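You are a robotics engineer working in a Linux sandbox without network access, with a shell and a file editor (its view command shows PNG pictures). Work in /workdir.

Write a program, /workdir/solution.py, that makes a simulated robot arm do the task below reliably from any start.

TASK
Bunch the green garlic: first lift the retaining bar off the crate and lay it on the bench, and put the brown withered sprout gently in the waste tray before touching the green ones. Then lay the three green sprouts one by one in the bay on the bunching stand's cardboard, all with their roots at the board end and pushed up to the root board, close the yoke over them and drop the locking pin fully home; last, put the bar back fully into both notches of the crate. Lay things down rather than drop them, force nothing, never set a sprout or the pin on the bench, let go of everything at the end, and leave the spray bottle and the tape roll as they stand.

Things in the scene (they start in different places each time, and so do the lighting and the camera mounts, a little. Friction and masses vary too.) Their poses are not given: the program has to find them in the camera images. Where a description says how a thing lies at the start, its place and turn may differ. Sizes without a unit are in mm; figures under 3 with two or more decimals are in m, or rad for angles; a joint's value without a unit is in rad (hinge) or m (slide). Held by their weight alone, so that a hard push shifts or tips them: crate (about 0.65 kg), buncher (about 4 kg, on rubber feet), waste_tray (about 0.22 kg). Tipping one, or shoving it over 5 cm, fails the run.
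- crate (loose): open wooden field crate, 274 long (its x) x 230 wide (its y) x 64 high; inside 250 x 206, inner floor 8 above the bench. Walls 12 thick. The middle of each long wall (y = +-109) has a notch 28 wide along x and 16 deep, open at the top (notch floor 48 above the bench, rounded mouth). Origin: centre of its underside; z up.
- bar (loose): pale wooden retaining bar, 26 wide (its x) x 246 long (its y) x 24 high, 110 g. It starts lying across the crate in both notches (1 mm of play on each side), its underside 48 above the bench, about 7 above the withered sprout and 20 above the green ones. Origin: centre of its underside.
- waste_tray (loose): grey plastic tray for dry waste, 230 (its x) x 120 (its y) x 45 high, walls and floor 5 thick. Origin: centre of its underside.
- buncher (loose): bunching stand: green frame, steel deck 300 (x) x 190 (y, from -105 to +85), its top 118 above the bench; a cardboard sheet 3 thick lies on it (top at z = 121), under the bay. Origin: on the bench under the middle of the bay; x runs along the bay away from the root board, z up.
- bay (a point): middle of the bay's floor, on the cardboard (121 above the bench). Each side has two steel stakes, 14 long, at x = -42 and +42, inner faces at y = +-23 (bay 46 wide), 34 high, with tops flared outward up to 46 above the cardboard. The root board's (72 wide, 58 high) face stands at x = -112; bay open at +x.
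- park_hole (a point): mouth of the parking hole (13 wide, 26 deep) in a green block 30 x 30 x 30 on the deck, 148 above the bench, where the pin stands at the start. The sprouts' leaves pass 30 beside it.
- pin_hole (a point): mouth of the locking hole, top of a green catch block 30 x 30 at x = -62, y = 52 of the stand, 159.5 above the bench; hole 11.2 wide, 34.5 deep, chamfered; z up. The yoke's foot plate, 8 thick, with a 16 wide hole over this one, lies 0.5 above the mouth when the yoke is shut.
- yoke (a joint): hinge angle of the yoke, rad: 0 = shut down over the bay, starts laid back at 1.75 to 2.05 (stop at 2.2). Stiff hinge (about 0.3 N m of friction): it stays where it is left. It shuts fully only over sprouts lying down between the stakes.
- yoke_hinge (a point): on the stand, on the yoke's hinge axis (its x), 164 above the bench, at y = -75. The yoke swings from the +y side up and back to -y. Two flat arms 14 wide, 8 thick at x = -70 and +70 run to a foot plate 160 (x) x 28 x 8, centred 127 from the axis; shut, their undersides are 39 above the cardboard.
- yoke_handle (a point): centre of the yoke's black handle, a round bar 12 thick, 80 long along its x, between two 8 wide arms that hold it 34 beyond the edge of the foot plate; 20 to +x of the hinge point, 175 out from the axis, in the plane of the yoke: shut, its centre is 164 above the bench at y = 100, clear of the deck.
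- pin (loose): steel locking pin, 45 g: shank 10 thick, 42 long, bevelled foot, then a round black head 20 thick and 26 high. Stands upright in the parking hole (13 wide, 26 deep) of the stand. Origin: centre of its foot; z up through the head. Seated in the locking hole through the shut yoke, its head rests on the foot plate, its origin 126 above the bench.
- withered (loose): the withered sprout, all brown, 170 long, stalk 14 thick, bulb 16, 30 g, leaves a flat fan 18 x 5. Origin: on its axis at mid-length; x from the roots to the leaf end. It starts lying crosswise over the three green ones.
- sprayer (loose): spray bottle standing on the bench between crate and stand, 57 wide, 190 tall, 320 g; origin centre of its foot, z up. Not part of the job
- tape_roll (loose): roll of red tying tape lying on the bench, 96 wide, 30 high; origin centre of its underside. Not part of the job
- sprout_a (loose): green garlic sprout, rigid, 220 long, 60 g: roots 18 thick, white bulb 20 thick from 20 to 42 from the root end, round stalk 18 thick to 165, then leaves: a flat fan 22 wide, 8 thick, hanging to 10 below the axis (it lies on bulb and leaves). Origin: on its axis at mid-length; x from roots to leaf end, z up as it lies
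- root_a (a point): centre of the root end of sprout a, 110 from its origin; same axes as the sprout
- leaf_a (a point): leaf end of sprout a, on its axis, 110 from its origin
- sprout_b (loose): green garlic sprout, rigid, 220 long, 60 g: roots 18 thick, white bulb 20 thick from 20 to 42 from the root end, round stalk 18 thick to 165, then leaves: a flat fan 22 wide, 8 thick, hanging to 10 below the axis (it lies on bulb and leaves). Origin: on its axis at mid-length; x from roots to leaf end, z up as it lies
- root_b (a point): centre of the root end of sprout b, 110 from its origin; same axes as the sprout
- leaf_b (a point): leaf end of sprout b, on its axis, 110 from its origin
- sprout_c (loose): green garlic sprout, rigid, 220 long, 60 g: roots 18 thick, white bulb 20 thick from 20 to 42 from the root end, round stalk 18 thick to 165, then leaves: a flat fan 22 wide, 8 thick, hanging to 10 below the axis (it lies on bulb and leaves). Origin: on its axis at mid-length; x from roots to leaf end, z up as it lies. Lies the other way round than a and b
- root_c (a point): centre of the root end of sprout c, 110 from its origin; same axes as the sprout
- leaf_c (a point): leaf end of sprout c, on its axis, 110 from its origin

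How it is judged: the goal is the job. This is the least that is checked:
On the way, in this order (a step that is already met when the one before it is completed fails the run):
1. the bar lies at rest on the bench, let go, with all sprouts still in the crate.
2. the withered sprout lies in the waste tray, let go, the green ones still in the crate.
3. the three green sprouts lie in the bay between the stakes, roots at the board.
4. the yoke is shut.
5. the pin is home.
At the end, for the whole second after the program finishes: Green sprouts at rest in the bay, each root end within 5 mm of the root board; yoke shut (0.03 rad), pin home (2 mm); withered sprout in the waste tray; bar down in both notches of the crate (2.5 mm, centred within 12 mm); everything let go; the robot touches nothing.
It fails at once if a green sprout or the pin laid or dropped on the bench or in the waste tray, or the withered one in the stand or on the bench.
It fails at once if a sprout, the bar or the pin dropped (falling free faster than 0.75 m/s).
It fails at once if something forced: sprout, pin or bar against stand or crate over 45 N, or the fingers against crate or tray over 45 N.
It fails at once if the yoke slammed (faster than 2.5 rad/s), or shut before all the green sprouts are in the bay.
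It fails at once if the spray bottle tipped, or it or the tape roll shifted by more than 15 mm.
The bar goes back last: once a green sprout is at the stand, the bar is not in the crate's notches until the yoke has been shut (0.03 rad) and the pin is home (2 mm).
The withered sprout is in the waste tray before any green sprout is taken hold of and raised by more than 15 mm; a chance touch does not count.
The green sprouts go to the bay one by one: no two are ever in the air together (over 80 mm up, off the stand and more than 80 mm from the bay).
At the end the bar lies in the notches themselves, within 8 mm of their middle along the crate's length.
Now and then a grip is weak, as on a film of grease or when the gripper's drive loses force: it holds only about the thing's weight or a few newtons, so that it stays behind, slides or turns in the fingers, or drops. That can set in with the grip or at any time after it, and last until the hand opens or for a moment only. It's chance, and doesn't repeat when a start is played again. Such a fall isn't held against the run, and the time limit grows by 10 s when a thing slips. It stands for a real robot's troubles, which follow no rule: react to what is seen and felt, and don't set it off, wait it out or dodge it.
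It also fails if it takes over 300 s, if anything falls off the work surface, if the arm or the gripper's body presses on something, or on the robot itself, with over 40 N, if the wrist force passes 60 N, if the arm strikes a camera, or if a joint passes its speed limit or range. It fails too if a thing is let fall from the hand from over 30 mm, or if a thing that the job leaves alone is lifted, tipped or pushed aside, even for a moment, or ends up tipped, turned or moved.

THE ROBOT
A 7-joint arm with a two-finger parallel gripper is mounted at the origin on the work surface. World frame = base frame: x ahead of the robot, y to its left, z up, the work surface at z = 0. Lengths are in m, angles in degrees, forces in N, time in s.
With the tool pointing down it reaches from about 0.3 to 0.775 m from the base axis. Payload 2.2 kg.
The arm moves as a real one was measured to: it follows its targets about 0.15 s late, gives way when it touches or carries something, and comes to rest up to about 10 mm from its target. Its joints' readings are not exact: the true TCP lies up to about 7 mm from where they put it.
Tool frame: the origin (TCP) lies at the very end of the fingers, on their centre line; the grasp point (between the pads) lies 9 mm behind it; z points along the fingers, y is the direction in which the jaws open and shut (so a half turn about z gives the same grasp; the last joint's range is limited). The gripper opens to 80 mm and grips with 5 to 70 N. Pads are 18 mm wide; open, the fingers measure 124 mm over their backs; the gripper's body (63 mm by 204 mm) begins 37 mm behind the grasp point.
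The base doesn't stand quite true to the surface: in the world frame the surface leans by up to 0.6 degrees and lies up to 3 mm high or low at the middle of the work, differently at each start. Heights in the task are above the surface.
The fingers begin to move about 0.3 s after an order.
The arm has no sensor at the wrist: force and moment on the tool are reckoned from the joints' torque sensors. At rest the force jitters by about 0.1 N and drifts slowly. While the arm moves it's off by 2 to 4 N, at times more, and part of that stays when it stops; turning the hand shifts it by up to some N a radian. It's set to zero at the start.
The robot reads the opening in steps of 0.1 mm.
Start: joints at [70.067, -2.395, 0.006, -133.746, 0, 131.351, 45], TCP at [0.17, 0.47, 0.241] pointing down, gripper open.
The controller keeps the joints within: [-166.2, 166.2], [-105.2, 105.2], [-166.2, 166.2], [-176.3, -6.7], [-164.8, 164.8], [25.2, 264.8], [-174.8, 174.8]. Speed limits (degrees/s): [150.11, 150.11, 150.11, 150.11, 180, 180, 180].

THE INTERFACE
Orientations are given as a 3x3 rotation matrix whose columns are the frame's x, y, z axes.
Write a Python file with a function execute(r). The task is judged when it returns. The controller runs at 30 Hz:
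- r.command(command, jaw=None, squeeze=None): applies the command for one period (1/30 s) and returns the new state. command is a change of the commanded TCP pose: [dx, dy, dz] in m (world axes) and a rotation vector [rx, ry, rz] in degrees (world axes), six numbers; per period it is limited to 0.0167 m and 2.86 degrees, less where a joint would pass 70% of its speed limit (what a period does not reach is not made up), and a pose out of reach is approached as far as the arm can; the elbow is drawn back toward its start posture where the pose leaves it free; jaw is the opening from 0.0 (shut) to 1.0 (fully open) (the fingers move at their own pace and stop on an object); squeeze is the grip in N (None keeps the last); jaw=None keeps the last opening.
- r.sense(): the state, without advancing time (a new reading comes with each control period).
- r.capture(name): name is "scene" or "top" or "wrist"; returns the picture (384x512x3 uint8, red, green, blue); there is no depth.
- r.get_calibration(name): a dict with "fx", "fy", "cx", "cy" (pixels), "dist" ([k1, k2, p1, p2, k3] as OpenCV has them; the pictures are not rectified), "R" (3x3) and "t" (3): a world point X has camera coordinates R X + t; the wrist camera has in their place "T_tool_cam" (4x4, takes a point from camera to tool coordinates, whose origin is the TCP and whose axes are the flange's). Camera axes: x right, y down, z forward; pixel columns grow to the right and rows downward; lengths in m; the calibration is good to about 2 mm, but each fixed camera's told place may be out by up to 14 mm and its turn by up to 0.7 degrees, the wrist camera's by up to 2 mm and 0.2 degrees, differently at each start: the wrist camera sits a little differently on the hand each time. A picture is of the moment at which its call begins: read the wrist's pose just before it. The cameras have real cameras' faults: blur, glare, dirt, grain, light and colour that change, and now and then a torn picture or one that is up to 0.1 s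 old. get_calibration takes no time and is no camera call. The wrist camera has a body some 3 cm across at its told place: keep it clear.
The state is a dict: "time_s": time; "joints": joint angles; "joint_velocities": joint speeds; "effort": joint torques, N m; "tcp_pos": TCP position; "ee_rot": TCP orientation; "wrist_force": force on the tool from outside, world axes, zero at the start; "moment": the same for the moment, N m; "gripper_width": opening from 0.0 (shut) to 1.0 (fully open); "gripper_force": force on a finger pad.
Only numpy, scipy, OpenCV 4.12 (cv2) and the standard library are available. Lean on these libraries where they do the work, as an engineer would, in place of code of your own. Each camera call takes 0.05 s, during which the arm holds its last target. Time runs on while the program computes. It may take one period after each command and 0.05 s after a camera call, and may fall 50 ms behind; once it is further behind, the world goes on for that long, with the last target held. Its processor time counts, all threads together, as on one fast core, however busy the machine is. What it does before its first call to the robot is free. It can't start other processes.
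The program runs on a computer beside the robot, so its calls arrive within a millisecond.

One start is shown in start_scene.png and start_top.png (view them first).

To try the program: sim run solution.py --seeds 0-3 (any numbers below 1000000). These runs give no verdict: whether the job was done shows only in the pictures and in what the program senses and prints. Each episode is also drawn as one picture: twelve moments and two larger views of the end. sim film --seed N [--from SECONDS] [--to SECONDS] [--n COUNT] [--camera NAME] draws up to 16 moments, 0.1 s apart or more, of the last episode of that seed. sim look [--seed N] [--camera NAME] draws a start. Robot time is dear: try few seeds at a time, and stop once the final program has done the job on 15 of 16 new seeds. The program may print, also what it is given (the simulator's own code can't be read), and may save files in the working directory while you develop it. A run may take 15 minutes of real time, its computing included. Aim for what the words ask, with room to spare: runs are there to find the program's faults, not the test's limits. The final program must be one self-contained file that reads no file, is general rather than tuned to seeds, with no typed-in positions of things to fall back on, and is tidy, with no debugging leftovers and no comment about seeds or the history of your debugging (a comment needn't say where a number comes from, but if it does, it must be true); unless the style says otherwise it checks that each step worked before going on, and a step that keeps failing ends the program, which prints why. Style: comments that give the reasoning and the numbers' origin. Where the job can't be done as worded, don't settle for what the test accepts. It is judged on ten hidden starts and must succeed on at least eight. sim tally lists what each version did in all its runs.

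View /workdir/start_scene.png

View /workdir/start_top.png

```bash
cd /workdir; ls -la; sim --help; sim run --help; sim look --help; sim film --help; nproc; python3 -c "import cv2,scipy,numpy,sys;print(cv2.__version__,scipy.__version__,numpy.__version__,sys.version)"; pip list 2>/dev/null
```

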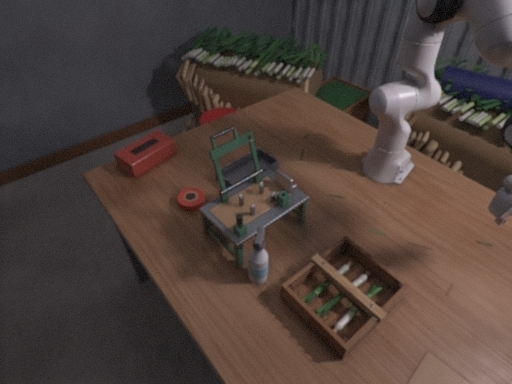

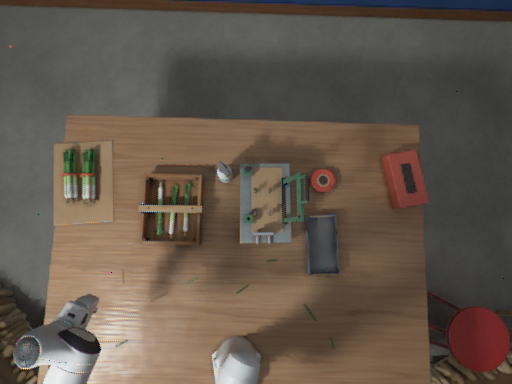

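```text
total 540
drwxr-xr-x  3 agent agent   4096 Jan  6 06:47 .
drwxr-xr-x 23 root  root    4096 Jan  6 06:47 ..
drwxr-xr-x  2 agent agent   4096 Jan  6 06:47 pics
-rw-r--r--  1 agent agent 298352 Jan  1  1970 start_scene.png
-rw-r--r--  1 agent agent 240564 Jan  1  1970 start_top.png
usage: sim [-h] {run,look,film,tally} ...

positional arguments:
  {run,look,film,tally}

options:
  -h, --help            show this help message and exit
usage: sim run [-h] [--seeds SEEDS] [--film] program

positional arguments:
  program

options:
  -h, --help     show this help message and exit
  --seeds SEEDS
  --film
usage: sim look [-h] [--seed SEED] [--camera CAMERA]

options:
  -h, --help       show this help message and exit
  --seed SEED
  --camera CAMERA
usage: sim film [-h] [--seed SEED] [--from START] [--to STOP] [--n N]
                [--camera CAMERA]

options:
  -h, --help       show this help message and exit
  --seed SEED
  --from START
  --to STOP
  --n N
  --camera CAMERA
4
4.12.0 1.16.1 2.3.5 3.13.15 (main, Aug  5 2026, 12:25:43) [GCC 15.3.0]
```

```bash
cd /workdir; ls pics; for s in 1 2 3 4 5 6; do sim look --seed $s --camera top; done; sim look --seed 1 --camera wrist; sim look --seed 1; ls pics; sim tally
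```

```text
picture: /workdir/pics/look_1.png
picture: /workdir/pics/look_2.png
picture: /workdir/pics/look_3.png
picture: /workdir/pics/look_4.png
picture: /workdir/pics/look_5.png
picture: /workdir/pics/look_6.png
picture: /workdir/pics/look_7.png
picture: /workdir/pics/look_8.png
look_1.png
look_2.png
look_3.png
look_4.png
look_5.png
look_6.png
look_7.png
look_8.png
no runs yet
```

```bash
cd /workdir; python3 -c "
import cv2,numpy as np
I=[cv2.imread(f'pics/look_{i}.png') for i in range(1,9)]
print([i.shape for i in I])
cv2.imwrite('m.png',np.vstack([np.hstack(I[0:3]),np.hstack(I[3:6])]))
"
```

View /workdir/m.png

View /workdir/pics/look_7.png

View /workdir/pics/look_8.png

```text
[(384, 512, 3), (384, 512, 3), (384, 512, 3), (384, 512, 3), (384, 512, 3), (384, 512, 3), (384, 512, 3), (384, 512, 3)]
```

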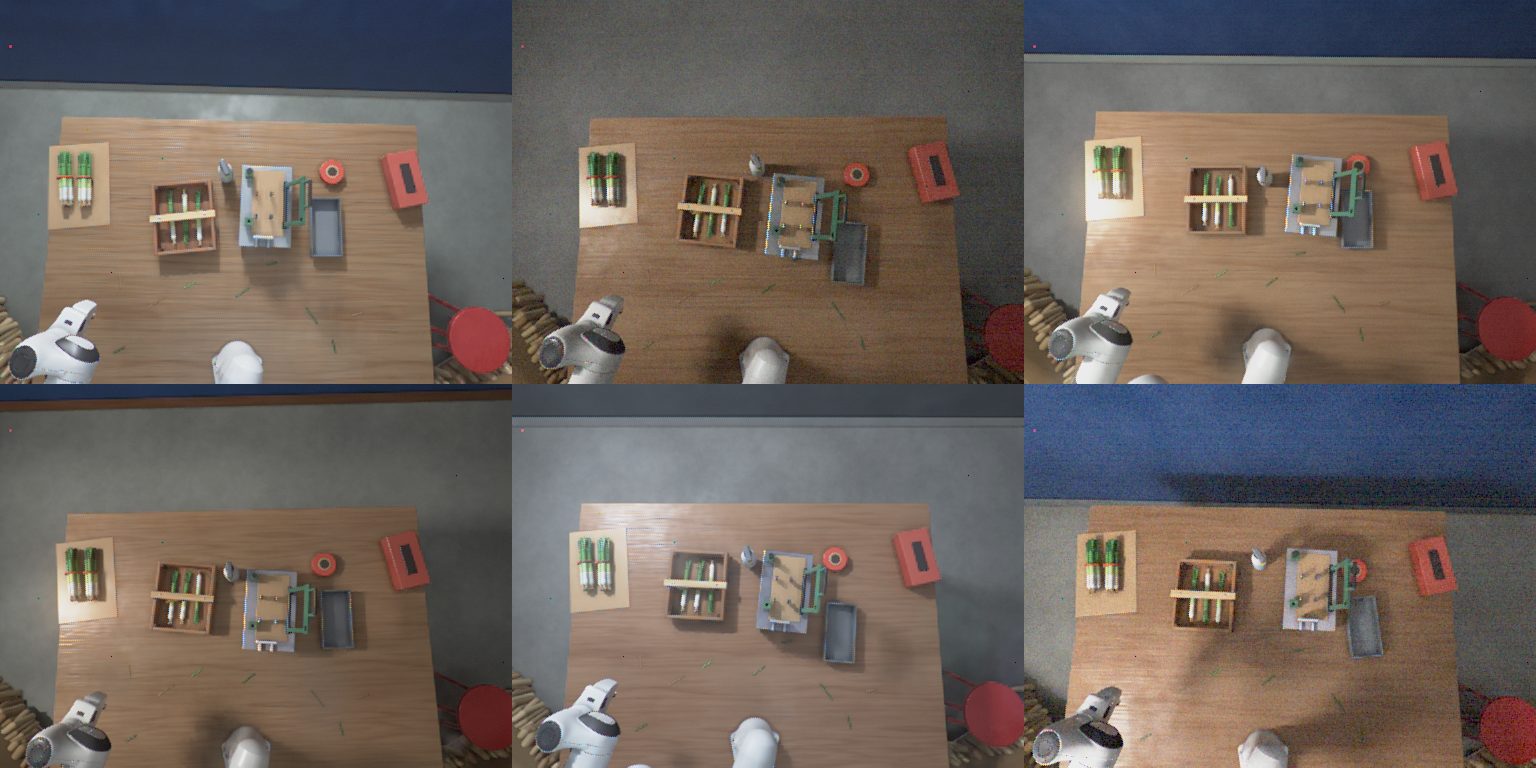

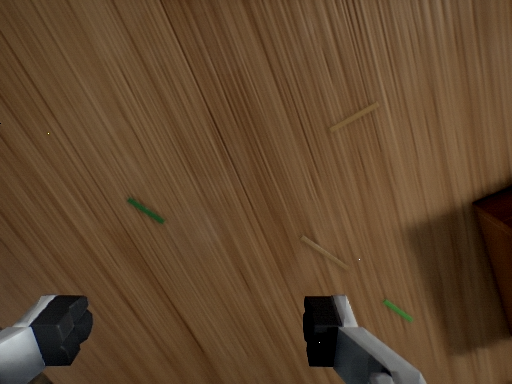

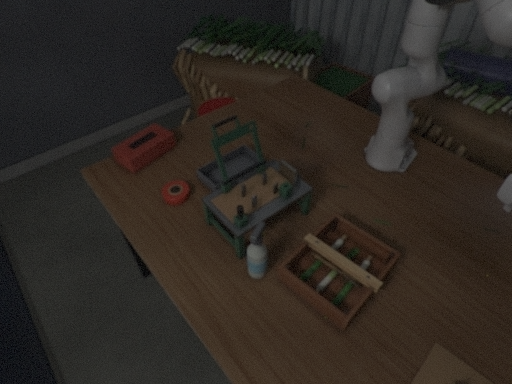

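```bash
mkdir -p /workdir/dev/d; cd /workdir; cat > dev/g1.py <<'E'
import numpy as np, pickle, cv2, time
from scipy.spatial.transform import Rotation as Ro
np.set_printoptions(precision=4,suppress=True,linewidth=150)
def down(yaw): 
    return Ro.from_euler('z',yaw,degrees=True).as_matrix()@np.diag([1,-1,-1.])
def execute(r):
    s=r.sense(); print(s)
    cal={n:r.get_calibration(n) for n in('scene','top','wrist')}; print(cal)
    D=dict(cal=cal,shots=[],log=[])
    P=np.array(s['tcp_pos']); R=np.array(s['ee_rot'])
    def shot(n):
        s=r.sense(); D['shots'].append((n,s,r.capture(n)))
    def go(p,Rt,jaw=None):
        nonlocal P,R
        p=np.array(p); rv=Ro.from_matrix(Rt@R.T).as_rotvec(degrees=True); d=p-P
        n=int(max(np.linalg.norm(d)/0.25,np.linalg.norm(rv)/60,0.4)*30*1.3)
        u=np.linspace(0,1,n+1); u=u*u*(3-2*u)
        for k,du in zip(u[1:],np.diff(u)):
            s=r.command(list(d*du)+list(rv*du),jaw); D['log'].append((P+d*k,s))
        P,R=p,Rt
        for i in range(20): s=r.command([0]*6); D['log'].append((P,s))
        print(round(s['time_s'],1),p,(np.array(s['tcp_pos'])-p)*1e3,Ro.from_matrix(np.array(s['ee_rot'])@R.T).as_rotvec(degrees=True),np.array(s['wrist_force']),np.round(s['joints']))
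    for i in range(3): shot('top'); shot('scene')
    shot('wrist')
    go([.3,.35,.36],down(0)); shot('wrist')
    for p in ([.48,.22,.33],[.48,.22,.24],[.45,.1,.38],[.48,-.08,.40],[.40,-.25,.40],[.35,-.05,.40],[.42,-.02,.30]):
        go(p,down(0)); shot('wrist')
    shot('top');shot('scene')
    go([.5,.0,.40],down(90),0.25); shot('wrist')
    go([.5,.0,.40],down(-80),0.0); shot('wrist')
    pickle.dump(D,open('dev/d/g1_%d.pkl'%int(time.time()),'wb'))
E
sim run dev/g1.py --seeds 3; ls dev/d
```

```text
seed 3: ran (22.22 s)
  peaks (forces smoothed over 0.04 s; joint_speed as a share of its limit): {'wrist_N': 2.53, 'joint_speed': 0.38}
  printed:
    {'time_s': 0.0, 'joints': array([  70.0681,   -2.4469,    0.0054, -133.9174,    0.003 ,  131.3355,   45.0012]), 'joint_velocities': array([ 0.0077,  0.0428,  0.0061, -0.0286, -0.0033, -0.0535,  0.0079]), 'effort': array([  0.2259, -27.0757,   0.1873,  21.2548,   0.4634,   2.4463,   0.0519]), 'tcp_pos': array([0.17  , 0.4689, 0.2403]), 'ee_rot': array([[ 0.3409,  0.9401, -0.0008],
           [ 0.9401, -0.3409, -0.0022],
           [-0.0024, -0.    , -1.    ]]), 'wrist_force': array([0., 0., 0.]), 'moment': array([-0.0034, -0.0047, -0.0073]), 'gripper_force': 0.0, 'gripper_width': 1.0006211180124223}
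    {'scene': {'fx': 343.84000000000003, 'fy': 343.68000000000006, 'cx': 256.3, 'cy': 191.82, 'dist': array([-0.028 ,  0.0185,  0.    ,  0.    ,  0.    ]), 'R': array([[-0.7721,  0.6354, -0.0118],
           [ 0.4442,  0.5262, -0.7251],
           [-0.4545, -0.5651, -0.6885]]), 't': array([ 0.5121, -0.0881,  1.3649])}, 'top': {'fx': 330.46933333333334, 'fy': 330.46933333333334, 'cx': 255.5, 'cy': 191.5, 'dist': array([-0.,  0.,  0.,  0.,  0.]), 'R': array([[ 0.0152, -0.9999, -0.0027],
           [-0.9923, -0.0147, -0.1227],
           [ 0.1226,  0.0046, -0.9924]]), 't': array([-0.0623,  0.6055,  1.297 ])}, 'wrist': {'fx': 313.552, 'fy': 313.15200000000004, 'cx': 258.572, 'cy': 194.172, 'dist': array([-0.053 ,  0.0597, -0.    ,  0.0013, -0.0202]), 'T_tool_cam': array([[ 0.0015, -0.9257, -0.3782,  0.0831],
           [ 1.    ,  0.0013,  0.0009,  0.0234],
           [-0.0004, -0.3782,  0.9257, -0.092 ],
           [ 0.    ,  0.    ,  0.    ,  1.    ]])}}
    2.5 [0.3  0.35 0.36] [ 0.346   3.4642 -3.8063] [0.9553 0.2387 0.6531] [-0.5412 -1.888  -3.4543] [  54.  -16.   -5. -131.   -1.  115.   94.]
    4.4 [0.48 0.22 0.33] [-4.029  -2.3618 -0.6468] [-0.9013  0.0046 -0.6656] [-1.3876 -1.4332 -1.2232] [  38.   -4.  -13. -122.   -2.  117.   72.]
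    5.6 [0.48 0.22 0.24] [-0.8815 -1.6705 -3.0114] [-1.5615  0.4768 -0.5376] [ 0.3631 -1.1872 -2.9452] [  34.    3.   -9. -128.   -1.  129.   71.]
    7.3 [0.45 0.1  0.38] [ 1.0185  3.2538 -0.2374] [ 0.6473 -0.5472 -0.8861] [-0.1379 -2.1183 -1.5333] [  23.  -18.   -9. -129.   -2.  112.   61.]
    8.9 [ 0.48 -0.08  0.4 ] [-0.7706  2.059  -1.533 ] [-0.188  -1.2161 -0.7114] [-0.5841 -0.2452 -2.6352] [   7.  -15.  -14. -123.   -4.  110.   40.]
    10.6 [ 0.4  -0.25  0.4 ] [ 2.2003  0.7174 -0.5661] [-0.3301 -0.1822 -0.7434] [-0.6999 -1.0248 -2.2831] [ -13.  -17.  -17. -124.   -5.  108.   18.]
    12.4 [ 0.35 -0.05  0.4 ] [ 2.5682 -2.3064 -1.2305] [-1.1364  0.1765  0.723 ] [ 1.0048 -1.8865 -1.9542] [ -12.  -37.    3. -142.    1.  105.   35.]
    13.7 [ 0.42 -0.02  0.3 ] [-0.6767 -1.1999 -3.1822] [-0.5865  0.7521  0.7699] [-0.4972 -1.5709 -2.8336] [  -8.  -20.    5. -143.    1.  122.   40.]
    16.5 [0.5 0.  0.4] [-0.8684  3.0804 -1.5884] [ 0.9004 -1.204  -1.0545] [-1.653  -1.7079 -1.6898] [   3.  -12.   -3. -120.    0.  110.  -44.]
    20.9 [0.5 0.  0.4] [-1.6733 -0.2596 -2.0776] [-0.7774 -0.9391  0.8359] [-2.3342 -1.4017 -2.1182] [  -5.  -12.    5. -120.    0.  109.  124.]
seed 3 drawn, picture: /workdir/pics/film_1_3.png
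1 run
g1_1799218264.pkl
```

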